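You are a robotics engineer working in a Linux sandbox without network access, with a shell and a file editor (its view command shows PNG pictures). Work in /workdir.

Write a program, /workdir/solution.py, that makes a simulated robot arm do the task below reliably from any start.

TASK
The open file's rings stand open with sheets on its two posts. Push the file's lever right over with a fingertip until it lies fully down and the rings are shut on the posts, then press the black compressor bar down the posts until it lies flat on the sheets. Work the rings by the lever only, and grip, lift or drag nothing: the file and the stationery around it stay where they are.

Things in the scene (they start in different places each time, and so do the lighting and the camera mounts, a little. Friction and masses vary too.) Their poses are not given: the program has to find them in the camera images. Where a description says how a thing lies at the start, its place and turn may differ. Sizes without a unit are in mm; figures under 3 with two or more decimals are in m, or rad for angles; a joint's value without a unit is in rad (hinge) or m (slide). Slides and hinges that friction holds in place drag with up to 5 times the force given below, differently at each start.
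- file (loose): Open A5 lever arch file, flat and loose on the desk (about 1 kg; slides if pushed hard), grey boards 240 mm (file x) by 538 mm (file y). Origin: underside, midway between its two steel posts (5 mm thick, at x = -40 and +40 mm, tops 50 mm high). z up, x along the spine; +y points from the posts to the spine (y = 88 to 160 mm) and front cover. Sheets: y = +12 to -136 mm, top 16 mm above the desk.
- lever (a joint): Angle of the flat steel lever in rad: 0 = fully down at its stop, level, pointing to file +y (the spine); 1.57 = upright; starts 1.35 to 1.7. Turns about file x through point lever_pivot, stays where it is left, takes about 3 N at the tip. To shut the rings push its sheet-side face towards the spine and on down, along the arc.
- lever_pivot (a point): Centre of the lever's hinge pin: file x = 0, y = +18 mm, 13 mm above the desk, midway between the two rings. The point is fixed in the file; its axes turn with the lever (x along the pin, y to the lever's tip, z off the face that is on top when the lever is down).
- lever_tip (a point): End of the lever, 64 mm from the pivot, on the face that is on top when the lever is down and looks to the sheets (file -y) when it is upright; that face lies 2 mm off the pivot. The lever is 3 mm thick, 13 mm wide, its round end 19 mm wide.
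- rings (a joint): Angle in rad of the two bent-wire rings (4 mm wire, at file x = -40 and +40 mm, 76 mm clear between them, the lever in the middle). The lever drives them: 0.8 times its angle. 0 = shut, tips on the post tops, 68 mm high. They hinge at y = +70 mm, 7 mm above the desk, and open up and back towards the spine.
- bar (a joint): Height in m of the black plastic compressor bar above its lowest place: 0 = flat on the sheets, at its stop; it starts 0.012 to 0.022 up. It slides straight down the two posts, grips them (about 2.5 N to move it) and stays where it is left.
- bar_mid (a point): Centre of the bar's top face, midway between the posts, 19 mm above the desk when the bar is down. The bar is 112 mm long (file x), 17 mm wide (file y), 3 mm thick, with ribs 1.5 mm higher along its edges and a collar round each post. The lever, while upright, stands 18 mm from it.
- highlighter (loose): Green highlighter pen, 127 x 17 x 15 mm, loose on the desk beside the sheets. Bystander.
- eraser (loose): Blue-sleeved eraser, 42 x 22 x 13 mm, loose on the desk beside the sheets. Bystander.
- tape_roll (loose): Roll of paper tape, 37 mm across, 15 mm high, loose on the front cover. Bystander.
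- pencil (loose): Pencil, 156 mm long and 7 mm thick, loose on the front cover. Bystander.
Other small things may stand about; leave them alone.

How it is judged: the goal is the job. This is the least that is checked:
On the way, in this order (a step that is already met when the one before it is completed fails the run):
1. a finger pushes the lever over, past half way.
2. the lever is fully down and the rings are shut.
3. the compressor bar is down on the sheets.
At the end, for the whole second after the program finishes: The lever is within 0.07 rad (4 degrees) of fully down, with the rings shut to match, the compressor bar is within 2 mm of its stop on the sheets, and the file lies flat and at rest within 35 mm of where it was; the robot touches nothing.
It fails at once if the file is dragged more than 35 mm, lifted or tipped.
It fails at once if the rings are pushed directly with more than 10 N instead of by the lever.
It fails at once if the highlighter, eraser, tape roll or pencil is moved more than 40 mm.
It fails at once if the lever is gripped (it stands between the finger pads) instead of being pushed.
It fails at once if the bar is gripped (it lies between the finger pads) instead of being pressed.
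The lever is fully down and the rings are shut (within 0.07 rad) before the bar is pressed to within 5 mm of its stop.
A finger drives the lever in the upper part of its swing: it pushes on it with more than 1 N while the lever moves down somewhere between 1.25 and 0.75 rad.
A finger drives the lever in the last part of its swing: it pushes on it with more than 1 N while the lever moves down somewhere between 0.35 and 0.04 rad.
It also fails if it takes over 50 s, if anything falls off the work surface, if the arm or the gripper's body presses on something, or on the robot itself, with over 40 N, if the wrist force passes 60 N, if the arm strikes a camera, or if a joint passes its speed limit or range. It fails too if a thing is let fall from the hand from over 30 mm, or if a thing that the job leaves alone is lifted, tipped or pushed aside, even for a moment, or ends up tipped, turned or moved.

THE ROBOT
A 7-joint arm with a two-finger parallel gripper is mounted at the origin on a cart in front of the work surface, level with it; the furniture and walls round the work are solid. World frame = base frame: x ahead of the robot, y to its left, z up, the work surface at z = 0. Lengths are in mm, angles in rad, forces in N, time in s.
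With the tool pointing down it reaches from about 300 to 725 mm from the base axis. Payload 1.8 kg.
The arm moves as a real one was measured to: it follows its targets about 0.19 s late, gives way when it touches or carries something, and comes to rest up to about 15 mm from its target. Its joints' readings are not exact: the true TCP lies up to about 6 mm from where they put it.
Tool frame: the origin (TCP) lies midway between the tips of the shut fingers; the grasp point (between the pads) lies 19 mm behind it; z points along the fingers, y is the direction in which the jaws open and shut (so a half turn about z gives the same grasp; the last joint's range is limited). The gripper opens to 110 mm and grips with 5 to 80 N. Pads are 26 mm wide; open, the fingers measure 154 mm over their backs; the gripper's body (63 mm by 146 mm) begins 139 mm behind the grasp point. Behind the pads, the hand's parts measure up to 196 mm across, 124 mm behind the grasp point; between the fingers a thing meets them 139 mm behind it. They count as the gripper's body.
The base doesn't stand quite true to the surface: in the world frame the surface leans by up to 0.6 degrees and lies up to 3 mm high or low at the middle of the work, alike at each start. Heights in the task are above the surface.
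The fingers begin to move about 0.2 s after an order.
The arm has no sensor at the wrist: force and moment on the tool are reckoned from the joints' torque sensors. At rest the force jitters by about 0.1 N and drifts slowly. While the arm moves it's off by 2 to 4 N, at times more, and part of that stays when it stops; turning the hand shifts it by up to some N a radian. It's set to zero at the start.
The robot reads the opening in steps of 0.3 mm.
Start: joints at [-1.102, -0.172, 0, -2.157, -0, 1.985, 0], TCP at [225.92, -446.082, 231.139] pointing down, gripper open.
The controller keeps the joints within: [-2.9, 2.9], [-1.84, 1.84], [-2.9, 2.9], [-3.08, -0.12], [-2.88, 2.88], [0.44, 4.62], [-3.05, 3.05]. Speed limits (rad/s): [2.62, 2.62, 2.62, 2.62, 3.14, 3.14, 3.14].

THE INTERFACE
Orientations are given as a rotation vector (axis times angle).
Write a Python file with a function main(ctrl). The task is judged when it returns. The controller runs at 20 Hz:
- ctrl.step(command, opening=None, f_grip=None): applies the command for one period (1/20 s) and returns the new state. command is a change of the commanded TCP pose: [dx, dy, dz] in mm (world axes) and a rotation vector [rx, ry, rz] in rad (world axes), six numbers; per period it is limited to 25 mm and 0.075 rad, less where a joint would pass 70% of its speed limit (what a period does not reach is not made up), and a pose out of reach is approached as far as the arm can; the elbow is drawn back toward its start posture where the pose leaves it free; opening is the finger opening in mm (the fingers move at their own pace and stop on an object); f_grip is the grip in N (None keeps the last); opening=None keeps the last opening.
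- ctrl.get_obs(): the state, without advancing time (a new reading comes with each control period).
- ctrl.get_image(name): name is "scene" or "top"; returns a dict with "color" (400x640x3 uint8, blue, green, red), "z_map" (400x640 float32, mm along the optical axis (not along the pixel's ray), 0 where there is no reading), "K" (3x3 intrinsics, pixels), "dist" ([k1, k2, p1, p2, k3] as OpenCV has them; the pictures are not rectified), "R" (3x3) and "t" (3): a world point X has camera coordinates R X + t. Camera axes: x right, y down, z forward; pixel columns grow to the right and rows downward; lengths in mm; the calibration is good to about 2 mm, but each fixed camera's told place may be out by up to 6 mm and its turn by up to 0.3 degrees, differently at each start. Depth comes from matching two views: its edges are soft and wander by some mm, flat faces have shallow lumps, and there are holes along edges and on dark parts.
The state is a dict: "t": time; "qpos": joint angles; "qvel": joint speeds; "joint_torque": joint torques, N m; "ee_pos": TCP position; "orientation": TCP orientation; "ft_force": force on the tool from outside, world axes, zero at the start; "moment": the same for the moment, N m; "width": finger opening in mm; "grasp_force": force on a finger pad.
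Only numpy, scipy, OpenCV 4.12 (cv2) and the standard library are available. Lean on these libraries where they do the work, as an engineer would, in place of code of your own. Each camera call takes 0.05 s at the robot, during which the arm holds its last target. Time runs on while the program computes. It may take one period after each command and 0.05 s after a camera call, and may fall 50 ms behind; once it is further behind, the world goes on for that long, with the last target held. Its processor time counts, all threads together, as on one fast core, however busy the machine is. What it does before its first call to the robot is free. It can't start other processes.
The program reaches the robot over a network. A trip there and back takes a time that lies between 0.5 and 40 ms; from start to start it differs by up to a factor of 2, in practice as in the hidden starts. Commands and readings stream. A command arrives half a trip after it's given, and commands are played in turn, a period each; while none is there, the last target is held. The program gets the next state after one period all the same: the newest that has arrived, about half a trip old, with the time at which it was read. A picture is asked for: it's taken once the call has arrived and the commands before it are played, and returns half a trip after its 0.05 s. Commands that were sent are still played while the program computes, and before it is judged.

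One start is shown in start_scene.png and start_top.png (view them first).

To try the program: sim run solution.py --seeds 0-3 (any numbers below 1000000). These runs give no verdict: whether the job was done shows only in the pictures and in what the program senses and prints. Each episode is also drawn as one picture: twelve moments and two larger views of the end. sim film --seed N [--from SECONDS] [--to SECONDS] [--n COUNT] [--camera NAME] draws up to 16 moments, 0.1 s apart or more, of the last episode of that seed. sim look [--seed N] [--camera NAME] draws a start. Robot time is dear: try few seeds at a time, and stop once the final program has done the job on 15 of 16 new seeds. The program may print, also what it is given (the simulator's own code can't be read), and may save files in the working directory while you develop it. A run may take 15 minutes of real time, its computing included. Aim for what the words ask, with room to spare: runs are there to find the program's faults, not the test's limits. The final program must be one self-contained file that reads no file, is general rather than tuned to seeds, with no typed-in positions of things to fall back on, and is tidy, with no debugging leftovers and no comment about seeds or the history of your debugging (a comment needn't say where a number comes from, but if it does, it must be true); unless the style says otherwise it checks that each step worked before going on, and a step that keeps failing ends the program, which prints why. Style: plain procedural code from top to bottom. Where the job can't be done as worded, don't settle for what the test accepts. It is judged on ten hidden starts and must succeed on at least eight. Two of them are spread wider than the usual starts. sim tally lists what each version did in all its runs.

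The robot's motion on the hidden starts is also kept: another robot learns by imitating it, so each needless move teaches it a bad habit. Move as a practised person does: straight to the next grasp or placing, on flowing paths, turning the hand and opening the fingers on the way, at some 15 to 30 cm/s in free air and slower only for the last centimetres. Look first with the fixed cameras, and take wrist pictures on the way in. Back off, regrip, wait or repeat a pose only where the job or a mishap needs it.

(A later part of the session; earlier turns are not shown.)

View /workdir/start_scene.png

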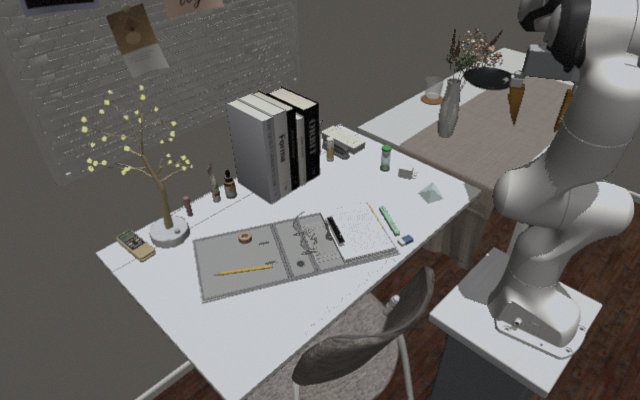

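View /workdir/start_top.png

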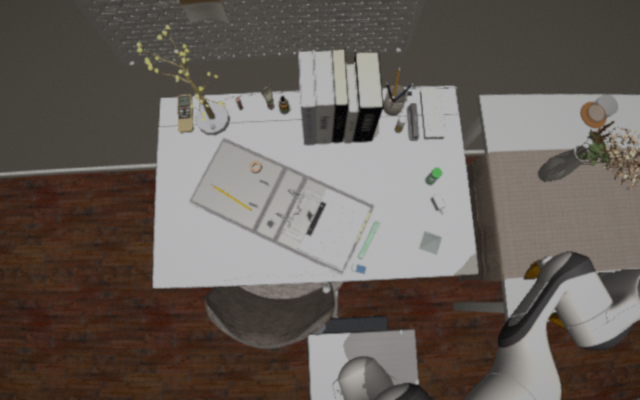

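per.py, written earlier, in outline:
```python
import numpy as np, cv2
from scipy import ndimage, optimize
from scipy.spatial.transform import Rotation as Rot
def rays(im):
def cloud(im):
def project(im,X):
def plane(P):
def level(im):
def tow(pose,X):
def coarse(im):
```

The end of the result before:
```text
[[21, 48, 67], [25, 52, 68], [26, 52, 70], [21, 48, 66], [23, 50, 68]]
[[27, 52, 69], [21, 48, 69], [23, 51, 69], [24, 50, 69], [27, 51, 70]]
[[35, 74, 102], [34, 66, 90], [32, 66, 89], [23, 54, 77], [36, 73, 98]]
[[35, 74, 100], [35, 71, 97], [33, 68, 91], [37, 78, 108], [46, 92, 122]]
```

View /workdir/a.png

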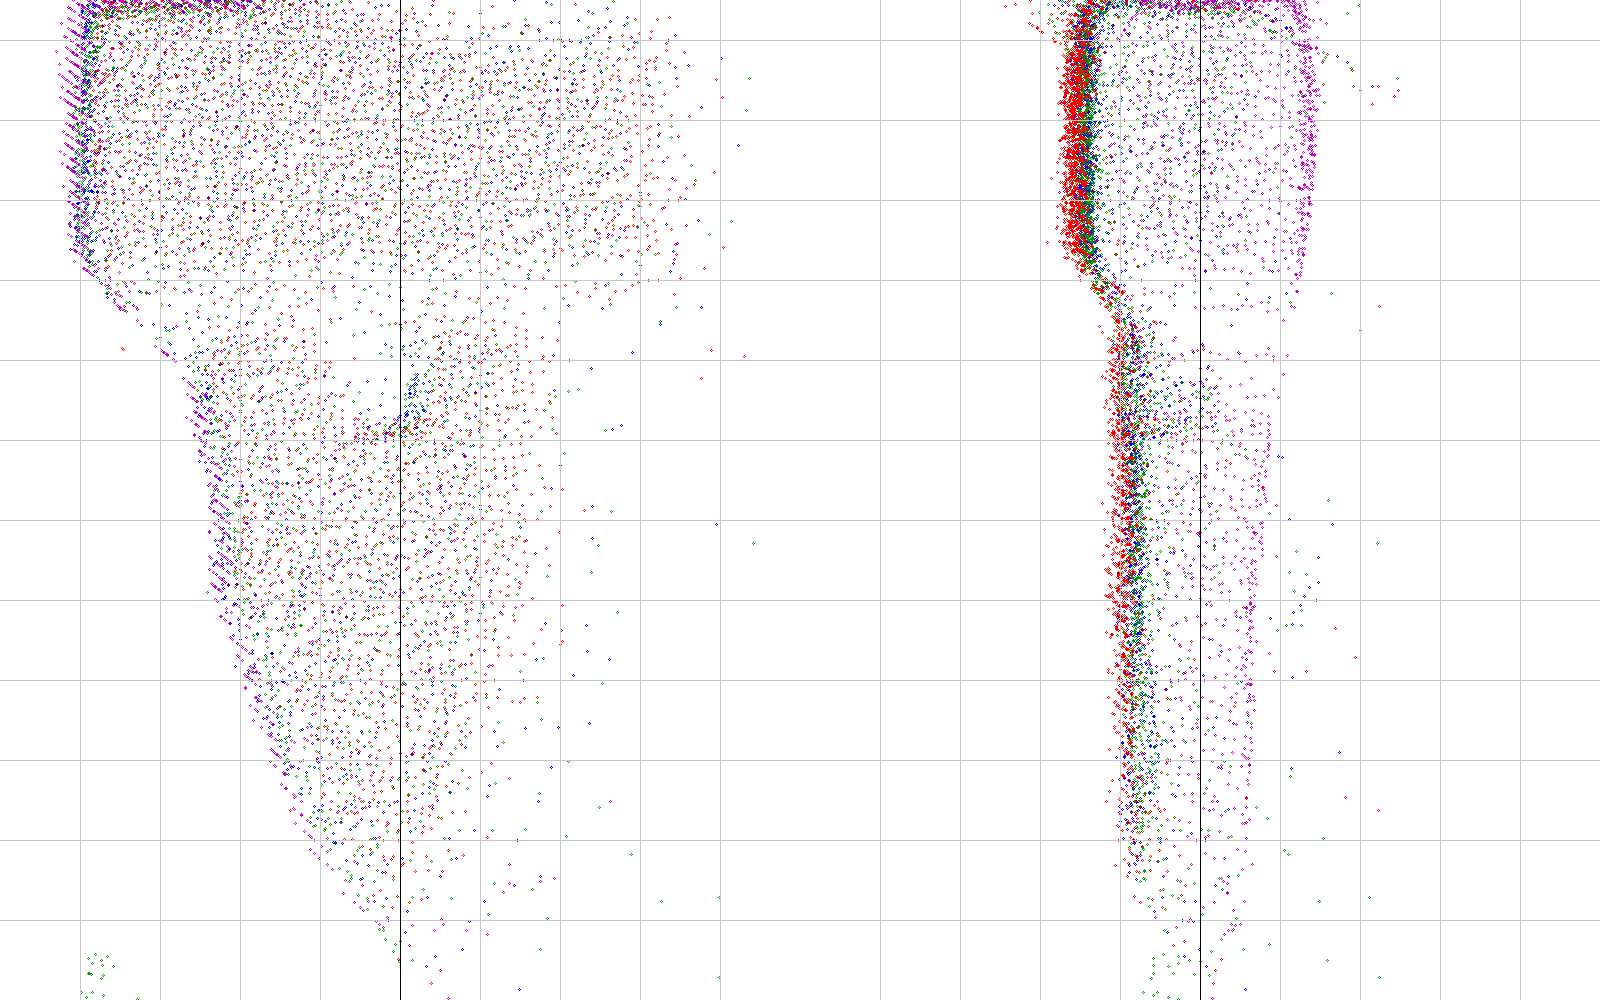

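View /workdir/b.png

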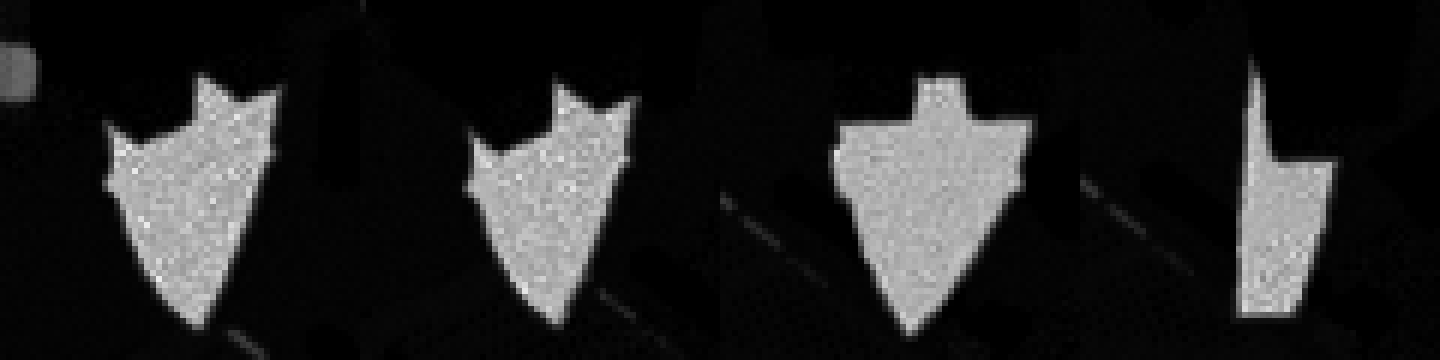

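```bash
cd /workdir; cat > v6.py <<'E'
import pickle
from per import *
np.set_printoptions(precision=2,suppress=True,linewidth=200)
D=pickle.load(open('data/e1.pkl','rb'))
L=level(D['scene'])
S=[]
HS=np.array([0,25,50,75.,100])
for k,(o,sc,tp) in enumerate(D['shots']):
    im=dict(sc,R=L['R'],t=L['t']);P=cloud(im);R=Rot.from_rotvec(o['orientation']).as_matrix();p=o['ee_pos']
    u=project(im,p);x,y=int(u[0])-30,int(u[1])-50
    c=im['color'][y:y+65,x:x+60].astype(np.float32)
    c=cv2.resize(c,None,fx=4,fy=4,interpolation=cv2.INTER_LINEAR)
    s=(c[...,2]-c[...,0])/(c[...,2]+c[...,0]+10)
    C=max(cv2.findContours((s>.17).astype(np.uint8),cv2.RETR_EXTERNAL,cv2.CHAIN_APPROX_NONE)[0],key=len)[:,0]
    C=(C+.5)/4-.5+[x,y];C=C[C[:,1]>C[:,1].max()-17][::2]
    T=(P-p)@R
    ok=cv2.erode(np.isfinite(P[...,0]).astype(np.uint8),np.ones((3,3)))>0
    box=ok&(np.abs(T[...,0])<50)&(np.abs(T[...,1])<95)&(T[...,2]<-165)&(T[...,2]>-210)
    c=im['color'].astype(np.float32);s=(c[...,2]-c[...,0])/(c[...,2]+c[...,0]+10)
    fin=(cv2.erode((s>.2).astype(np.uint8),np.ones((5,5)))>0)&(np.abs(T[...,0])<50)&(np.abs(T[...,1])<60)&(T[...,2]<0)&(T[...,2]>-90)
    S.append((im,R,p,C,P[box],P[fin]))
def res(x,S,det=False):
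    t,w=x[3:8],np.interp(HS,[0,100],x[8:10]);out=[]
    V=np.array([(a*wi,b*ti,-h) for h,ti,wi in zip(HS,t,w) for a in(-1,1) for b in(-1,1)])
    for im,R,p,C,B,F in S:
        hull=cv2.convexHull(project(im,V@R.T+p+x[:3]))
        r1=np.array([cv2.pointPolygonTest(hull,tuple(c),True) for c in C])*2.4
        T=(B-p-x[:3])@R;r2=np.maximum(np.abs(T[:,0])-x[10],np.abs(T[:,1])-x[11])
        T=(F-p-x[:3])@R;r3=np.maximum(np.abs(T[:,0])-np.interp(-T[:,2],HS,w),np.abs(T[:,1])-np.interp(-T[:,2],HS,t))
        out+=[r1,r2*.2,r3*.3]
        if det: print(len(r1),r1.std(),len(r2),r2.mean(),r2.std(),len(r3),r3.mean(),r3.std())
    return np.concatenate(out)
def fit(f,x0):
    jac=lambda x:np.stack([(f(x+e*.1)-f(x-e*.1))/.2 for e in np.eye(len(x))],1)
    return optimize.least_squares(f,x0,jac,loss='soft_l1').x
x=fit(lambda x:res(x,S),np.array([-3,-5,-5,2,14,24,32,38,13,15,28,73.]));print(x);res(x,S,True)
for s in S: print(fit(lambda q:res(np.r_[q,x[3:]],[s]),np.zeros(3)))
E
python3 v6.py
```

```text
[-4.12  7.45  1.97 -1.32 15.92 25.93 34.74 39.72 11.5  10.46 23.41 72.46]
71 0.336410963128688 753 0.021571498143626563 1.6056181384334662 260 0.33561641765675876 2.3765994630569685
71 0.5552251788152309 683 -0.032545798781276045 1.484270509198706 227 -0.4610324284275131 2.0603940320636633
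70 0.4467239324761568 927 -0.23099995312629612 1.8763831079751696 320 -0.06039073728053044 2.0880797002678695
85 0.49831943262461237 404 0.5117050734305125 1.5315804088640612 149 0.20646076131361668 1.6991172495970512
[-4.3   7.67  2.49]
[-4.09  6.92  2.01]
[-4.1   7.26  1.05]
[-4.17  8.04  2.42]
```

```bash
cd /workdir; sed -e 's/HS=np.array(.*/HS=np.array([0,12,30,55.,85])/; s/t,w=x\[3:8\]/t,w=np.r_[1.5,x[4:8]]/; s/2,14,24,32,38/2,8,17,27,36/' v6.py > v7.py; python3 v7.py; cat > v8.py <<'E'
import pickle
from per import *
np.set_printoptions(precision=2,suppress=True,linewidth=200)
D=pickle.load(open('data/e1.pkl','rb'))
for l in D['log'][83:112]: print(round(l['t'],3),l['cmd'],l['ee_pos'],l['qvel'][[1,3]])
print([s[0]['t'] for s in D['shots']])
from scipy import signal
L=D['log'][85:118];c=np.array([l['cmd'][2] for l in L]);z=np.array([l['ee_pos'][2] for l in L]);t=np.arange(len(L))*.05
def sim(x):
    tt=np.arange(0,t[-1]+.01,.002);u=np.interp(tt-x[0],t,c-c[0])
    return np.interp(t,tt,signal.lsim(([1],[x[1]*1e-3,x[2],1]),u,tt)[1])*x[3]+z[0]-z
r=optimize.least_squares(sim,[.03,3,.15,1]);print(r.x,r.fun)
P=cloud(level(D['top']));Q=P[(P[...,2]>40)&(P[...,0]>150)&(P[...,0]<900)&(np.abs(P[...,1])<700)]
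im=np.full((750,1400,3),255,np.uint8)
P2=cloud(level(D['scene']));Q2=P2[(P2[...,2]>40)&(P2[...,0]>150)&(P2[...,0]<900)&(np.abs(P2[...,1])<700)]
Q=np.r_[Q,Q2];Q=Q[np.argsort(Q[:,2])];col=cv2.applyColorMap(np.clip(Q[:,2]/2,0,255).astype(np.uint8),cv2.COLORMAP_TURBO)[:,0]
for q,c in zip(Q,col): cv2.circle(im,(int(700-q[1]),int(900-q[0])),2,c.tolist(),-1)
for x in range(200,900,100): cv2.line(im,(0,900-x),(1400,900-x),(150,150,150));cv2.putText(im,str(x),(0,900-x),0,.5,0)
for y in range(-600,700,100): cv2.line(im,(700-y,0),(700-y,750),(150,150,150));cv2.putText(im,str(y),(700-y,740),0,.5,0)
cv2.imwrite('a.png',im)
E
python3 v8.py
```

View /workdir/a.png

```text
[-4.13  7.44  2.22 43.19  9.06 18.14 27.91 37.55 11.43 10.49 23.4  72.46]
71 0.3495575881590834 753 0.018117490404230056 1.6049361529369894 260 0.3334743004348003 2.3718952727886546
71 0.5612335802208213 683 -0.03683968009287792 1.4846780008188305 227 -0.46989424312709993 2.0596844597916335
70 0.44803446272936626 927 -0.22584766790793073 1.8762346747986587 320 -0.052133382484389076 2.077568442157337
85 0.5046150973271959 404 0.5141840552599966 1.5347470867694364 149 0.18247842876945902 1.7170056714125592
[-4.31  7.67  2.77]
[-4.1   6.91  2.32]
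[-4.13  7.25  1.39]
[-4.15  8.02  2.53]
4.592 [481.85  44.79 130.  ] [476.05  45.08 131.85] [ 0. -0.]
4.642 [481.85  44.79 130.  ] [476.02  45.1  131.83] [ 0. -0.]
4.808 [481.84  44.75 129.93] [475.99  45.18 131.8 ] [ 0. -0.]
4.858 [481.81  44.53 129.49] [475.97  45.24 131.78] [0. 0.]
4.908 [481.73  44.   128.4 ] [475.94  45.26 131.75] [0. 0.]
4.958 [481.59  43.07 126.52] [475.93  45.23 131.71] [ 0.01 -0.  ]
5.008 [481.39  41.71 123.79] [475.99  45.1  131.59] [0.01 0.  ]
5.058 [481.13  39.95 120.22] [476.23  44.83 131.3 ] [0.03 0.  ]
5.108 [480.82  37.81 115.89] [476.71  44.35 130.71] [0.05 0.  ]
5.158 [480.46  35.36 110.95] [477.43  43.53 129.67] [ 0.07 -0.  ]
5.208 [480.06  32.71 105.59] [478.38  42.35 127.99] [ 0.1  -0.02]
5.258 [479.66  29.95 100.  ] [479.28  40.73 125.35] [ 0.12 -0.06]
5.308 [479.25  27.18  94.41] [479.97  38.66 121.71] [ 0.14 -0.09]
5.358 [478.86  24.53  89.05] [480.3   36.19 117.12] [ 0.16 -0.12]
5.408 [478.5   22.09  84.11] [480.27  33.47 111.76] [ 0.17 -0.14]
5.458 [478.18  19.95  79.78] [479.94  30.59 105.9 ] [ 0.18 -0.15]
5.508 [477.92  18.18  76.21] [479.43  27.75  99.87] [ 0.19 -0.14]
5.558 [477.72  16.83  73.48] [478.76  25.02  93.93] [ 0.19 -0.13]
5.608 [477.58  15.9   71.6 ] [478.05  22.57  88.38] [ 0.18 -0.11]
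5.658 [477.5   15.36  70.51] [477.38  20.46  83.46] [ 0.16 -0.09]
5.708 [477.47  15.14  70.07] [476.79  18.76  79.33] [ 0.13 -0.06]
5.758 [477.47  15.11  70.  ] [476.35  17.49  76.12] [ 0.11 -0.04]
5.808 [477.47  15.11  70.  ] [476.05  16.64  73.84] [ 0.08 -0.02]
5.858 [477.47  15.11  70.  ] [475.93  16.22  72.48] [0.05 0.  ]
5.908 [477.47  15.11  70.  ] [475.95  16.1   71.85] [ 0.02 -0.  ]
5.958 [477.47  15.11  70.  ] [476.    16.21  71.74] [-0.  0.]
6.008 [477.47  15.11  70.  ] [476.14  16.48  71.79] [ 0. -0.]
6.058 [477.47  15.11  70.  ] [476.19  16.8   71.8 ] [ 0. -0.]
6.108 [477.47  15.11  70.  ] [476.22  17.08  71.81] [ 0. -0.]
[4.6417, 6.5083, 8.725, 11.6417]
[0.17 4.   0.06 1.  ] [ 0.    0.02  0.05  0.09  0.21  0.38  0.49  0.42  0.15 -0.14 -0.36 -0.43 -0.36 -0.18  0.03  0.22  0.35  0.37  0.28  0.11 -0.1  -0.32 -0.46 -0.49 -0.31 -0.02  0.18  0.25  0.22  0.15  0.1   0.06  0.04]
```

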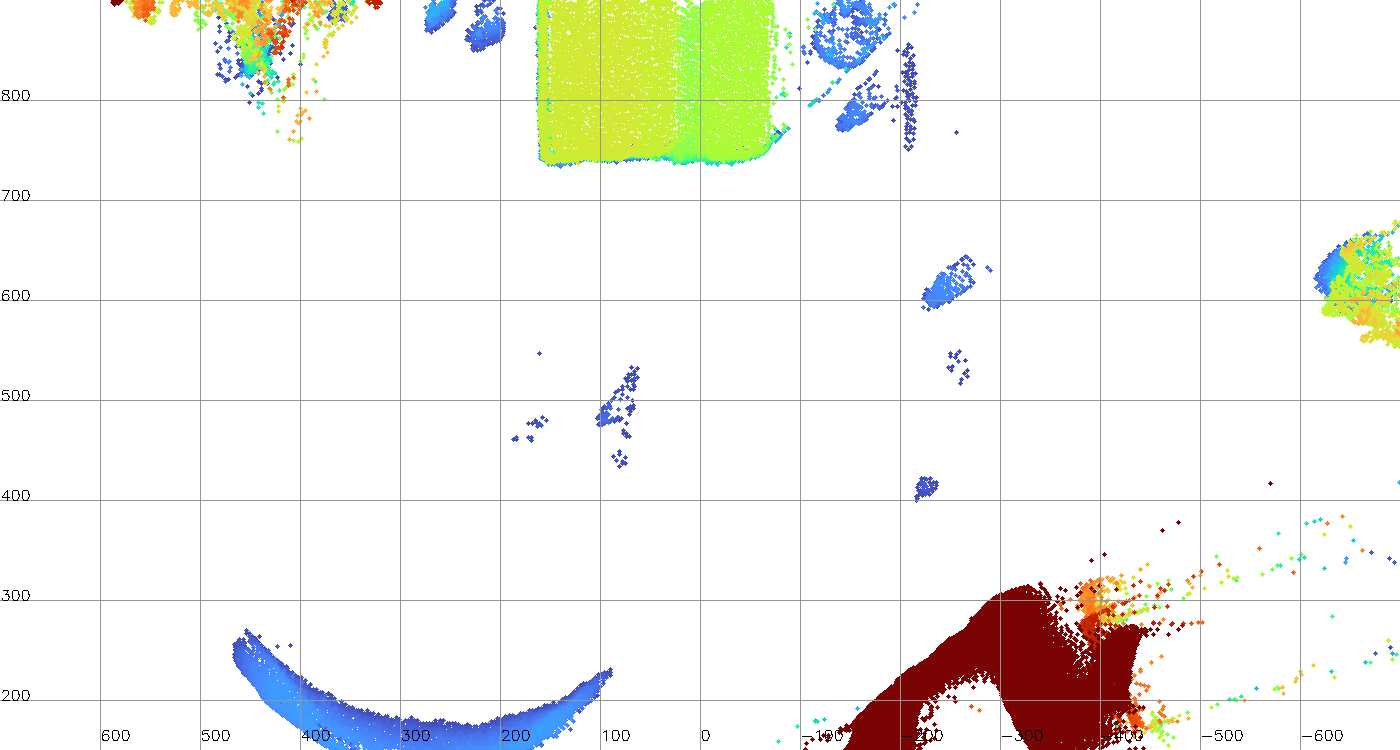

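```bash
cd /workdir; cat > solution.py <<'E'
"""Shut the rings of a lever arch file by its lever, then press the compressor bar down.

The fixed cameras find the file, the scene camera ties the fingertips to it on the
way in, and the shut fingers do both pushes. Lengths in mm, angles in rad, forces in N.
"""
import cv2
import numpy as np
from scipy import ndimage, optimize
from scipy.spatial.transform import Rotation

# The file, in its own frame.
PIVOT_Y, PIVOT_Z = 18.0, 13.0
LEVER_DOWN_Z = 15.0
BAR_DOWN_Z = 19.0
BORDER_X = 112.7
CREASES_Y = (88.0, 160.0)

# The shut fingers are a wedge: distance behind the tip, half width, half thickness.
WEDGE = np.array([[0, 11.4, 1.5], [12, 11.3, 9.0], [30, 11.1, 18.1], [55, 10.9, 27.9], [85, 10.6, 37.5]])
BODY_HALF = np.array([23.4, 72.5])

PERIOD = 0.05
LAG = 0.22
PUSH_RADIUS = 50.0
UP = np.array([0.0, 0.0, 1.0])


def point_cloud(img):
    """World point of each pixel, NaN where there is no depth."""
    z = np.where(img["z_map"] > 0, img["z_map"], np.nan)[..., None]
    return (np.concatenate([img["rays"] * z, z], -1) - img["t"]) @ img["R"]


def project(img, points):
    """Pixel coordinates of world points."""
    cam = points @ img["R"].T + img["t"]
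    xy = cam[..., :2] / cam[..., 2:]
    r2 = (xy ** 2).sum(-1, keepdims=True)
    k1, k2, _, _, k3 = img["dist"]
    xy = xy * (1 + r2 * (k1 + r2 * (k2 + r2 * k3)))
    return (xy * np.diag(img["K"])[:2] + img["K"][:2, 2]).astype(np.float32)


def level_on_desk(img):
    """The picture with its camera pose corrected so that the desk lies at z = 0."""
    h, w = img["z_map"].shape
    pixels = np.indices((h, w), np.float32)[::-1].reshape(2, -1).T
    img = dict(img, rays=cv2.undistortPoints(pixels[:, None].copy(), img["K"], img["dist"]).reshape(h, w, 2))
    pts = point_cloud(img)[::3, ::3].reshape(-1, 3)
    pts = pts[(np.abs(pts[:, 2]) < 25) & (np.abs(pts[:, 0] - 550) < 250) & (np.abs(pts[:, 1]) < 600)]
    centre = np.r_[pts[:, :2].mean(0), 0]
    design = np.c_[(pts - centre)[:, :2], np.ones(len(pts))]
    keep = np.ones(len(pts), bool)
    for tolerance in (10, 6, 5, 4, 4):
        plane = np.linalg.lstsq(design[keep], pts[keep, 2], rcond=None)[0]
        keep = np.abs(design @ plane - pts[:, 2]) < tolerance
    tilt = Rotation.from_rotvec([plane[1], -plane[0], 0]).as_matrix()
    shift = centre + plane[2] * UP - tilt @ centre
    return dict(img, R=img["R"] @ tilt, t=img["t"] + img["R"] @ shift)


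def file_axes(pose):
    return Rotation.from_euler("z", pose[2]).as_matrix()


def to_world(pose, points):
    return np.asarray(points, float) @ file_axes(pose).T + [pose[0], pose[1], 0]


def to_file(pose, points):
    return (points - [pose[0], pose[1], 0]) @ file_axes(pose)


def find_sheets(top):
    """Rough file pose (x, y, yaw): match the sheets and the raised bar to the height map."""
    cell, half, mid_y = 5, 32, -50
    x, y = np.meshgrid(np.arange(200, 950, cell), np.arange(-500, 650, cell), indexing="ij")
    pixels = project(top, np.stack([x, y, np.full(x.shape, 20)], -1))
    height = cv2.remap(point_cloud(top)[..., 2].astype(np.float32), pixels, None, cv2.INTER_NEAREST)
    height = np.nan_to_num(height, nan=8)
    height[(height < -15) | (height > 45)] = -15
    u, v = (np.indices((2 * half + 1,) * 2) - half) * cell
    matches = []
    for yaw in np.radians(np.arange(0, 360, 5)):
        fx = u * np.cos(yaw) + v * np.sin(yaw)
        fy = v * np.cos(yaw) - u * np.sin(yaw) + mid_y
        model = np.full(fx.shape, 2, np.float32)
        model[(np.abs(fx) < 105) & (fy > -136) & (fy < 12)] = 16
        model[(np.abs(fx) < 56) & (np.abs(fy) < 8.5)] = 34
        mask = ((np.abs(fx) < 125) & (np.abs(fy - mid_y) < 100)).astype(np.float32)
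        cost, _, (j, i), _ = cv2.minMaxLoc(cv2.matchTemplate(height, model, cv2.TM_SQDIFF, mask=mask))
        mid = (x[i + half, j + half], y[i + half, j + half], yaw)
        matches.append((cost / mask.sum(), *to_world(mid, [0, -mid_y, 0])[:2], yaw))
    return np.array(min(matches)[1:])


def fit_boards(img, pose):
    """Refine the file pose on the boards' dark borders and creases; also the share that fits."""
    marks = np.array([(x, y, 2.5, 1, 0, 0) for x in (-BORDER_X, BORDER_X) for y in range(40, 380, 20)]
                     + [(x, y, 2.5, 0, 1, 0) for y in CREASES_Y for x in range(-100, 101, 20)])
    spot, normal = marks[:, :3], marks[:, 3:]
    design = np.c_[normal[:, :2], np.cross(spot, normal)[:, 2] / 100]
    grey = np.log(cv2.cvtColor(img["color"], cv2.COLOR_BGR2GRAY).astype(np.float32) + 5)
    for reach in (30, 8):
        across = np.arange(-reach - 8, reach + 8.1, 0.5)
        along = np.linspace(-9, 9, 5)
        patch = (spot[:, None, None] + normal[:, None, None] * across[:, None, None]
                 + normal[:, None, None, [1, 0, 2]] * along[:, None])
        pixels = project(img, to_world(pose, patch.reshape(len(spot), -1, 3)))
        profile = cv2.remap(grey, pixels, None, cv2.INTER_LINEAR).reshape(patch.shape[:3]).mean(2)
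        profile = ndimage.gaussian_filter1d(profile, 3, axis=1)
        darkness = np.minimum(profile[:, :-32], profile[:, 32:]) - profile[:, 16:-16]
        found = across[16:-16][darkness.argmax(1)]
        change = np.zeros(3)
        for loss in ("soft_l1", "cauchy"):
            fit = optimize.least_squares(lambda c: design @ c - found, change, lambda c: design.copy(),
                                         loss=loss, f_scale=1.5, xtol=1e-3)
            change = fit.x
        pose = np.r_[to_world(pose, [change[0], change[1], 0])[:2], pose[2] + change[2] / 100]
    return pose, np.mean(np.abs(fit.fun) < 2.5)


def find_fingers(img, tcp, axes):
    """Where the camera sees the shut fingertips, less where the arm says they are; None if unseen."""
    u, v = np.round(project(img, tcp)).astype(int)
    crop = np.s_[v - 80:v + 15, u - 45:u + 45]
    corner = np.array([u - 45, v - 80])
    local = (point_cloud(dict(img, z_map=img["z_map"][crop], rays=img["rays"][crop])) - tcp) @ axes
    colour = cv2.resize(img["color"][crop].astype(np.float32), None, fx=3, fy=3)
    orange = (colour[..., 2] - colour[..., 0]) / (colour[..., 2] + colour[..., 0] + 10)
    near = (np.abs(local[..., :2]) < [55, 95]).all(-1)
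    inner = cv2.erode((orange[1::3, 1::3] > 0.25).astype(np.uint8), np.ones((5, 5))) > 0
    on_fingers = near & inner & (local[..., 2] < 0) & (local[..., 2] > -85)
    solid = cv2.erode(np.isfinite(local[..., 0]).astype(np.uint8), np.ones((3, 3))) > 0
    on_body = near & solid & (local[..., 2] < -170) & (local[..., 2] > -210)
    if on_fingers.sum() < 30:
        return None
    _, labels = cv2.connectedComponents((orange > 0.17).astype(np.uint8))
    blob = labels == np.bincount(labels[1::3, 1::3][on_fingers]).argmax()
    outline = max(cv2.findContours(blob.astype(np.uint8), cv2.RETR_EXTERNAL, cv2.CHAIN_APPROX_NONE)[0], key=len)
    outline = (outline[::2, 0] + 0.5) / 3 - 0.5 + corner
    outline = outline[outline[:, 1] > project(img, tcp - 50 * axes[:, 2])[1]]
    corners = np.array([(a * w, b * t, -h) for h, w, t in WEDGE for a in (-1, 1) for b in (-1, 1)])
    pixel_mm = (img["R"] @ tcp + img["t"])[2] / img["K"][0, 0]
    fingers, body = local[on_fingers], local[on_body]

    def misfit(shift):
        hull = cv2.convexHull(project(img, (corners + shift) @ axes.T + tcp))
        edge = pixel_mm * np.array([cv2.pointPolygonTest(hull, tuple(p), True) for p in outline])
        pts = fingers - shift
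        half = np.stack([np.interp(-pts[:, 2], WEDGE[:, 0], WEDGE[:, k]) for k in (1, 2)], 1)
        return np.r_[edge, 0.3 * (np.abs(pts[:, :2]) - half).max(1),
                     0.2 * (np.abs(body - shift)[:, :2] - BODY_HALF).max(1)]

    def slopes(shift):
        here = misfit(shift)
        return np.stack([(misfit(shift + 0.1 * e) - here) / 0.1 for e in np.eye(3)], 1)

    fit = optimize.least_squares(misfit, np.zeros(3), slopes, loss="soft_l1", ftol=1e-3, x_scale=5.0)
    if np.median(np.abs(fit.fun[:len(outline)])) > 1.5 or np.linalg.norm(fit.x) > 25:
        return None
    return axes @ fit.x


def start_arm(ctrl):
    obs = ctrl.get_obs()
    return {"obs": obs, "goal": obs["ee_pos"].copy(), "bias": np.zeros(3),
            "turn": Rotation.from_rotvec(obs["orientation"]), "times": [obs["t"]], "sent": [obs["ee_pos"].copy()]}


def step(ctrl, arm, goal, turn=None, gain=(0.3, 0.3, 0.3)):
    turn = arm["turn"] if turn is None else turn
    target = goal + arm["bias"]
    obs = ctrl.step(np.r_[target - arm["sent"][-1], (turn * arm["turn"].inv()).as_rotvec()], opening=0, f_grip=40)
    arm["times"].append(obs["t"])
    arm["sent"].append(target)
    due = np.array([np.interp(obs["t"] - LAG, arm["times"][-12:], axis) for axis in np.transpose(arm["sent"][-12:])])
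    arm["bias"] = np.clip(arm["bias"] + np.multiply(gain, due - obs["ee_pos"] - arm["bias"]), -30, 30)
    arm.update(obs=obs, goal=goal, turn=turn)


def timed(path, speed, accel, v_in=0.0, v_out=0.0):
    """Points of a polyline, one per period, at a speed that ramps up and down."""
    s = np.r_[0, np.cumsum(np.linalg.norm(np.diff(path, axis=0), axis=1))]
    fine = np.linspace(0, s[-1], 400)
    mid = (fine[1:] + fine[:-1]) / 2
    v = np.minimum(speed, np.sqrt(np.minimum(v_in ** 2 + 2 * accel * mid, v_out ** 2 + 2 * accel * (s[-1] - mid))))
    t = np.r_[0, np.cumsum(np.diff(fine) / v)]
    at = np.interp(np.linspace(0, t[-1], max(1, round(t[-1] / PERIOD)) + 1)[1:], t, fine)
    return np.stack([np.interp(at, s, axis) for axis in path.T], 1)


def bezier(*points):
    u = np.linspace(0, 1, 60)[:, None]
    points = [np.asarray(p, float) for p in points]
    while len(points) > 1:
        points = [a + (b - a) * u for a, b in zip(points, points[1:])]
    return points[0]


def press(ctrl, arm, floor):
    for _ in range(60):
        step(ctrl, arm, arm["goal"] - 25 * PERIOD * UP, gain=(0.2, 0.2, 0))
        if arm["obs"]["ft_force"][2] > 20 or arm["obs"]["ee_pos"][2] < floor:
            return


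def main(ctrl):
    top = level_on_desk(ctrl.get_image("top"))
    scene = level_on_desk(ctrl.get_image("scene"))
    pose_top, share_top = fit_boards(top, find_sheets(top))
    pose, share = fit_boards(scene, pose_top)
    print(pose_top, share_top, pose, share)

    arm = start_arm(ctrl)
    yaw = (pose[2] + np.pi / 2) % np.pi - np.pi / 2
    first = arm["turn"]
    swing = (Rotation.from_euler("xz", [np.pi, yaw]) * first.inv()).as_rotvec()
    ready = to_world((pose + pose_top) / 2, [0, -28, 76])
    path = timed(bezier(arm["goal"], (arm["goal"] + ready) / 2 + 60 * UP, ready + 130 * UP, ready), 290, 450)
    for i, goal in enumerate(path, 1):
        u = min(1, i / (0.85 * len(path)))
        step(ctrl, arm, goal, Rotation.from_rotvec(swing * u * u * (3 - 2 * u)) * first, gain=0.12)
    for _ in range(3):
        step(ctrl, arm, ready)
    before = arm["obs"]
    img = dict(ctrl.get_image("scene"), R=scene["R"], t=scene["t"], rays=scene["rays"])
    after = ctrl.get_obs()
    offset = find_fingers(img, (before["ee_pos"] + after["ee_pos"]) / 2,
                          Rotation.from_rotvec(after["orientation"]).as_matrix())
    print("offset", offset, before["t"], after["t"], after["ee_pos"] - before["ee_pos"])
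    ctrl.note(pose=pose, offset=offset)

    angle = np.linspace(np.pi / 2, 0.25, 40)
    arc = np.c_[0 * angle, PIVOT_Y + PUSH_RADIUS * np.cos(angle), PIVOT_Z + PUSH_RADIUS * np.sin(angle)]
    here = to_file(pose, arm["goal"] + offset)
    lead = bezier(here, [0, -20, arc[0, 2]], [0, -10, arc[0, 2]], arc[0])
    for goal in timed(to_world(pose, np.r_[lead[:-1], arc]) - offset, 50, 250, v_out=25):
        step(ctrl, arm, goal)
    press(ctrl, arm, 8 - offset[2])
    here = to_file(pose, arm["obs"]["ee_pos"] + offset)
    print("lever", here, arm["obs"]["ft_force"])

    arm["bias"] = np.zeros(3)
    arm["goal"] = arm["obs"]["ee_pos"].copy()
    for goal in timed(to_world(pose, bezier(here, here + 55 * UP, [0, 0, 85], [0, 0, 50])) - offset, 130, 400):
        step(ctrl, arm, goal, gain=0.2)
    ctrl.get_image("scene")
    press(ctrl, arm, 12 - offset[2])
    print("bar", to_file(pose, arm["obs"]["ee_pos"] + offset), arm["obs"]["ft_force"])
    arm["bias"] = np.zeros(3)
    here = arm["obs"]["ee_pos"]
    for goal in timed(np.array([here, here + 110 * UP]), 200, 500):
        step(ctrl, arm, goal, gain=0)
    for _ in range(5):
        step(ctrl, arm, goal, gain=0)
    ctrl.get_image("scene")
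E
cat > wrap.txt <<'E'

_main=main
def main(ctrl):
    import pickle
    D={'log':[],'img':[],'notes':{}}
    class W:
        def step(s,c,**k):
            o=ctrl.step(c,**k);D['log'].append(dict(o,c=np.array(c)));return o
        def get_obs(s): return ctrl.get_obs()
        def get_image(s,n):
            a=ctrl.get_obs();i=ctrl.get_image(n);D['img'].append((n,i,a,ctrl.get_obs(),len(D['log'])));return i
        def note(s,**k): D['notes'].update(k)
    np.set_printoptions(precision=2,suppress=True)
    try: _main(W())
    finally:
        key='%d'%(abs(D['img'][0][1]['t']).sum()*100)
        pickle.dump(D,open(f'/workdir/data/r{key}.pkl','wb'));print('log',key)
E
cat > show.py <<'E'
import pickle,sys
from solution import *
np.set_printoptions(precision=1,suppress=True,linewidth=200,formatter={'float':lambda x:'%6.1f'%x})
D=pickle.load(open(f'data/r{sys.argv[1]}.pkl','rb'))
pose,off=D['notes']['pose'],D['notes']['offset']
cmd=D['img'][0][2]['ee_pos'].copy();n=int(sys.argv[2]) if len(sys.argv)>2 else 2
for i,l in enumerate(D['log']):
    cmd+=l['c'][:3];p=to_file(pose,l['ee_pos']+off)
    if p[2]<130 and i%n==0: print('%.2f'%l['t'],'cmd',to_file(pose,cmd+off),'p',p,'r %.1f a %.2f'%(np.hypot(p[1]-18,p[2]-13),np.arctan2(p[2]-13,p[1]-18)),'F',l['ft_force']@file_axes(pose))
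E
cat solution.py wrap.txt > dev.py; sim run dev.py --seeds 2
```

```text
seed 2: ran (13.34 s, 0.24 s of it while the program computed)
  peaks (forces smoothed over 0.04 s; joint_speed as a share of its limit): {'wrist_N': 25.09, 'joint_speed': 0.22}
  printed:
    [482.76  74.91   6.14] 0.9821428571428571 [477.22  79.41   6.14] 1.0
    offset [-5.23  7.35  4.03] 3.2 3.2667 [ 0.75  0.07 -1.82]
    lever [ 1.43 70.4  17.69] [-6.26  2.14 20.56]
    bar [-1.81 -0.28 22.97] [-10.28  -1.66  20.06]
    log 197299
seed 2 drawn, picture: /workdir/pics/film_6_2.png
1 run
```

```bash
cd /workdir; python3 show.py 197299
```

View /workdir/pics/film_6_2.png

```text
2.90 cmd [  -0.8  -25.3   85.3] p [ -11.4  -33.4  114.4] r 113.7 a 2.04 F [  -0.1    2.6   -1.5]
3.00 cmd [   0.1  -24.6   79.7] p [  -9.1  -28.5   98.9] r 97.7 a 2.07 F [   0.4    0.8   -0.5]
3.10 cmd [   0.9  -24.1   78.6] p [  -7.9  -26.5   87.0] r 86.4 a 2.11 F [   0.7    0.3   -0.8]
3.20 cmd [   2.3  -23.2   79.5] p [  -7.1  -26.0   80.0] r 80.2 a 2.15 F [   0.5    0.4   -0.3]
3.37 cmd [   3.1  -22.2   78.5] p [  -4.1  -25.1   78.5] r 78.4 a 2.15 F [   1.5    0.8    0.5]
3.47 cmd [   3.6  -20.7   74.8] p [  -2.0  -24.2   80.0] r 79.2 a 2.13 F [   1.4    0.3    0.7]
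3.57 cmd [   3.7  -18.5   70.0] p [  -1.3  -23.3   80.4] r 79.1 a 2.12 F [   1.3   -0.1    1.2]
3.67 cmd [   4.0  -15.0   65.8] p [  -1.2  -22.0   78.7] r 76.9 a 2.12 F [   1.1   -0.5    1.4]
3.77 cmd [   4.3  -10.5   62.6] p [  -1.0  -19.6   75.1] r 72.5 a 2.11 F [  -0.0    0.2    1.6]
3.87 cmd [   4.5   -5.9   60.6] p [  -1.1  -16.1   70.5] r 66.9 a 2.11 F [  -0.0    0.7    1.4]
3.97 cmd [   4.9   -1.1   59.9] p [  -1.6  -11.9   66.2] r 61.0 a 2.08 F [   0.2    0.5    0.5]
4.07 cmd [   5.5    3.8   60.0] p [  -2.1   -7.1   63.4] r 56.3 a 2.03 F [   1.5    0.5    0.4]
4.17 cmd [   6.1    8.6   60.3] p [  -1.8   -2.0   62.3] r 53.2 a 1.96 F [  -0.1   -0.2    0.7]
4.27 cmd [   6.3   13.3   60.5] p [  -0.7    3.2   62.5] r 51.6 a 1.86 F [   0.8    0.6    0.6]
4.37 cmd [   6.1   18.1   60.5] p [   0.3    6.7   62.8] r 51.1 a 1.79 F [   0.7   -1.6    2.2]
4.47 cmd [   5.9   24.1   60.3] p [   0.4    8.1   62.8] r 50.8 a 1.77 F [   0.9   -1.3    2.4]
4.57 cmd [   5.9   31.1   59.6] p [   0.3   10.7   62.8] r 50.3 a 1.72 F [   0.9   -1.2    2.5]
4.67 cmd [   5.9   37.8   58.4] p [   0.2   15.4   62.5] r 49.6 a 1.62 F [   0.6   -2.2    0.9]
4.77 cmd [   5.8   43.8   56.8] p [   0.3   21.7   61.8] r 48.9 a 1.49 F [   1.4   -2.2   -0.6]
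4.87 cmd [   5.7   49.2   54.7] p [   0.3   28.5   60.8] r 49.0 a 1.36 F [   1.4   -2.2    0.3]
4.97 cmd [   5.7   53.8   52.0] p [   0.2   34.7   59.6] r 49.5 a 1.23 F [   0.8   -2.7    0.3]
5.07 cmd [   5.6   58.0   48.8] p [   0.1   39.5   58.0] r 49.9 a 1.12 F [   0.6   -2.9    0.1]
5.17 cmd [   5.6   62.3   45.2] p [   0.1   42.7   56.1] r 49.7 a 1.05 F [   0.9   -3.0    1.5]
5.27 cmd [   5.6   66.7   40.9] p [   0.1   45.9   53.8] r 49.4 a 0.97 F [   0.1   -3.9    1.8]
5.37 cmd [   5.6   70.6   36.2] p [   0.1   49.5   50.8] r 49.2 a 0.88 F [  -1.2   -2.9    2.7]
5.47 cmd [   5.5   73.9   31.3] p [   0.1   53.4   47.0] r 49.1 a 0.77 F [  -0.8   -3.6    2.5]
5.57 cmd [   5.5   76.5   26.3] p [   0.1   57.6   42.8] r 49.5 a 0.65 F [  -1.0   -2.5    3.3]
5.67 cmd [   5.4   78.0   21.5] p [   0.2   61.7   38.4] r 50.6 a 0.53 F [  -0.2   -2.5    3.1]
5.77 cmd [   5.3   78.1   18.3] p [   0.4   65.5   33.9] r 51.9 a 0.41 F [   0.1   -2.9    4.1]
5.87 cmd [   5.3   77.5   15.8] p [   0.5   68.4   29.6] r 53.0 a 0.32 F [  -0.3   -2.4    4.1]
5.97 cmd [   5.1   76.8   13.3] p [   0.6   70.0   26.0] r 53.6 a 0.24 F [  -0.9   -0.5    3.8]
6.07 cmd [   5.0   75.9   10.8] p [   0.7   70.4   23.1] r 53.4 a 0.19 F [  -1.1    0.2    3.5]
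6.17 cmd [   4.8   75.0    8.3] p [   0.7   70.6   20.8] r 53.2 a 0.15 F [  -0.7    0.5    3.6]
6.27 cmd [   4.6   74.2    5.8] p [   0.9   70.6   19.1] r 53.0 a 0.12 F [  -1.3    0.3    8.7]
6.37 cmd [   4.4   73.2    3.3] p [   1.0   70.6   19.1] r 53.0 a 0.11 F [  -1.6   -0.3    9.2]
6.47 cmd [   4.2   72.4    0.8] p [   1.0   70.6   19.0] r 52.9 a 0.11 F [  -2.3    0.1    9.9]
6.57 cmd [   4.0   71.5   -1.7] p [   1.1   70.5   18.9] r 52.9 a 0.11 F [  -2.9    0.3   10.4]
6.67 cmd [   3.7   70.6   -4.2] p [   1.2   70.5   18.8] r 52.8 a 0.11 F [  -3.6    0.6   11.6]
6.77 cmd [   3.5   69.8   -6.7] p [   1.2   70.5   18.6] r 52.8 a 0.11 F [  -3.7    0.8   13.1]
6.87 cmd [   3.2   68.9   -9.2] p [   1.3   70.5   18.4] r 52.7 a 0.10 F [  -4.4    1.1   15.2]
6.97 cmd [   2.9   68.1  -11.7] p [   1.4   70.4   18.0] r 52.7 a 0.09 F [  -5.2    1.5   17.4]
7.07 cmd [   2.6   67.2  -14.2] p [   1.4   70.4   17.8] r 52.7 a 0.09 F [  -6.1    1.1   19.6]
7.17 cmd [   1.4   70.4   18.5] p [   1.4   70.4   17.6] r 52.6 a 0.09 F [  -6.9    1.3   21.9]
7.27 cmd [   1.9   69.3   12.4] p [   1.9   70.8   18.5] r 53.0 a 0.10 F [  -6.7    0.1   14.0]
7.37 cmd [   1.9   66.9   12.8] p [   2.0   70.5   18.9] r 52.9 a 0.11 F [  -4.0    3.0    9.7]
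7.47 cmd [   1.6   62.9   28.4] p [   2.0   70.4   18.9] r 52.8 a 0.11 F [  -4.2    3.6   10.0]
7.57 cmd [   1.3   55.4   42.1] p [   2.7   70.1   19.7] r 52.5 a 0.13 F [  -3.8    3.3    3.1]
7.67 cmd [   0.5   44.8   52.8] p [   6.2   65.7   22.0] r 48.6 a 0.19 F [  -0.5    1.8   -1.9]
7.77 cmd [  -1.8   33.1   63.8] p [  10.9   57.0   27.4] r 41.6 a 0.35 F [  -0.8    1.8   -1.2]
7.87 cmd [  -4.9   20.9   71.9] p [  13.1   45.9   36.2] r 36.3 a 0.69 F [   0.6    0.9   -0.9]
7.97 cmd [  -7.9    9.1   73.2] p [  13.2   33.6   47.0] r 37.4 a 1.14 F [   0.9    0.5    0.3]
8.07 cmd [ -10.6    2.6   68.4] p [  11.8   21.0   56.6] r 43.7 a 1.50 F [   0.0    2.7    2.0]
8.17 cmd [ -12.6    1.4   63.5] p [   8.5    9.4   60.9] r 48.7 a 1.75 F [   0.2   -0.2    0.7]
8.27 cmd [ -13.4    1.5   61.3] p [   1.7    1.2   59.3] r 49.2 a 1.92 F [  -1.4   -0.6   -0.0]
8.43 cmd [ -11.8    2.0   58.6] p [  -8.3   -3.0   53.0] r 45.2 a 2.05 F [   1.5    0.6   -0.7]
8.53 cmd [  -9.1    3.0   56.1] p [ -10.5   -3.7   51.4] r 44.1 a 2.09 F [   1.2    0.5   -0.7]
8.62 cmd [  -6.8    3.8   53.6] p [ -10.0   -3.6   51.2] r 43.9 a 2.08 F [   1.0    0.1   -0.1]
8.72 cmd [  -5.0    4.5   51.1] p [  -8.8   -3.1   50.8] r 43.3 a 2.08 F [   1.0    0.0   -0.5]
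8.82 cmd [  -3.3    5.0   48.6] p [  -8.0   -2.7   49.1] r 41.6 a 2.09 F [   1.6   -0.2   -0.2]
8.93 cmd [  -1.7    5.6   46.1] p [  -7.4   -2.4   46.4] r 39.2 a 2.12 F [   2.0    0.3   -0.5]
9.03 cmd [  -0.3    6.0   43.6] p [  -6.9   -2.1   43.4] r 36.4 a 2.16 F [  -0.1   -0.3    2.6]
9.12 cmd [   1.1    6.4   41.1] p [  -6.3   -1.9   42.9] r 35.9 a 2.16 F [  -3.3   -0.7    6.5]
9.22 cmd [   2.4    6.8   38.6] p [  -6.3   -1.9   42.8] r 35.9 a 2.16 F [  -3.3   -0.9    6.8]
9.32 cmd [   3.7    7.2   36.1] p [  -6.3   -1.9   42.6] r 35.7 a 2.16 F [  -3.9   -1.2    8.0]
9.43 cmd [   5.1    7.6   33.6] p [  -6.3   -1.8   41.8] r 35.0 a 2.17 F [  -4.2   -1.4    8.4]
9.53 cmd [   6.4    8.0   31.1] p [  -6.3   -1.8   40.2] r 33.6 a 2.20 F [  -4.6   -2.4    8.3]
9.62 cmd [   7.7    8.4   28.6] p [  -6.2   -1.8   37.9] r 31.9 a 2.24 F [  -5.4   -1.3    9.5]
9.72 cmd [   9.0    8.8   26.1] p [  -6.1   -1.8   35.4] r 29.9 a 2.30 F [  -4.7   -1.2    9.3]
9.82 cmd [  10.3    9.2   23.6] p [  -6.1   -1.8   32.6] r 27.9 a 2.36 F [  -6.0   -1.0    8.8]
9.93 cmd [  11.6    9.5   21.1] p [  -5.8   -1.7   29.7] r 25.8 a 2.44 F [  -6.0   -1.8    6.9]
10.03 cmd [  12.7    9.9   18.6] p [  -4.8   -1.3   27.0] r 23.9 a 2.51 F [  -5.7   -1.3    8.0]
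10.12 cmd [  13.5   10.0   16.1] p [  -3.5   -0.8   24.6] r 22.1 a 2.59 F [  -4.8   -1.6    7.0]
10.22 cmd [  14.0   10.1   13.6] p [  -2.5   -0.5   23.2] r 21.1 a 2.64 F [  -9.8   -3.1   15.8]
10.32 cmd [  14.4   10.2   11.1] p [  -2.0   -0.3   23.4] r 21.1 a 2.63 F [  -7.1   -2.4   11.9]
10.43 cmd [  14.8   10.2    8.6] p [  -1.9   -0.3   23.3] r 21.0 a 2.63 F [  -8.3   -2.7   14.2]
10.53 cmd [  15.2   10.3    6.1] p [  -1.9   -0.3   23.2] r 21.0 a 2.63 F [  -8.6   -2.8   15.4]
10.62 cmd [  15.6   10.4    3.6] p [  -1.9   -0.3   23.1] r 20.9 a 2.64 F [  -9.2   -3.0   17.5]
10.72 cmd [  16.0   10.4    1.1] p [  -1.8   -0.3   23.0] r 20.9 a 2.64 F [  -9.6   -3.0   19.1]
10.82 cmd [  -1.8   -0.3   23.8] p [  -1.8   -0.3   22.9] r 20.8 a 2.65 F [ -10.3   -3.4   20.8]
10.93 cmd [  -1.8   -0.3   29.1] p [  -1.9   -0.5   23.2] r 21.1 a 2.64 F [  -7.8   -1.5   13.9]
11.03 cmd [  -1.8   -0.3   39.2] p [  -2.3   -0.6   23.7] r 21.5 a 2.62 F [  -3.6   -0.6    6.6]
11.12 cmd [  -1.8   -0.3   54.0] p [  -1.9   -0.7   24.2] r 21.8 a 2.60 F [  -0.9    0.1    1.0]
11.22 cmd [  -1.8   -0.3   73.1] p [   0.1   -1.2   26.6] r 23.5 a 2.53 F [  -0.3   -0.3   -1.0]
11.32 cmd [  -1.8   -0.3   92.6] p [   5.1   -1.1   34.2] r 28.6 a 2.30 F [   0.1   -1.0   -1.0]
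11.43 cmd [  -1.8   -0.3  109.9] p [   8.2   -1.2   48.7] r 40.5 a 2.07 F [  -0.9    0.7   -1.0]
11.53 cmd [  -1.8   -0.3  122.4] p [  10.1   -1.3   68.3] r 58.5 a 1.91 F [   0.4    0.5   -2.1]
11.62 cmd [  -1.8   -0.3  130.0] p [  11.7   -1.3   88.5] r 78.0 a 1.82 F [   0.7    2.3    0.0]
11.72 cmd [  -1.8   -0.3  133.0] p [  12.3   -1.6  104.9] r 93.9 a 1.78 F [   1.0    0.6    1.5]
11.82 cmd [  -1.8   -0.3  133.0] p [  12.0   -1.8  114.8] r 103.7 a 1.76 F [   1.1    0.6    1.8]
11.93 cmd [  -1.8   -0.3  133.0] p [  11.6   -1.9  118.6] r 107.4 a 1.76 F [   0.5    0.7    1.4]
```

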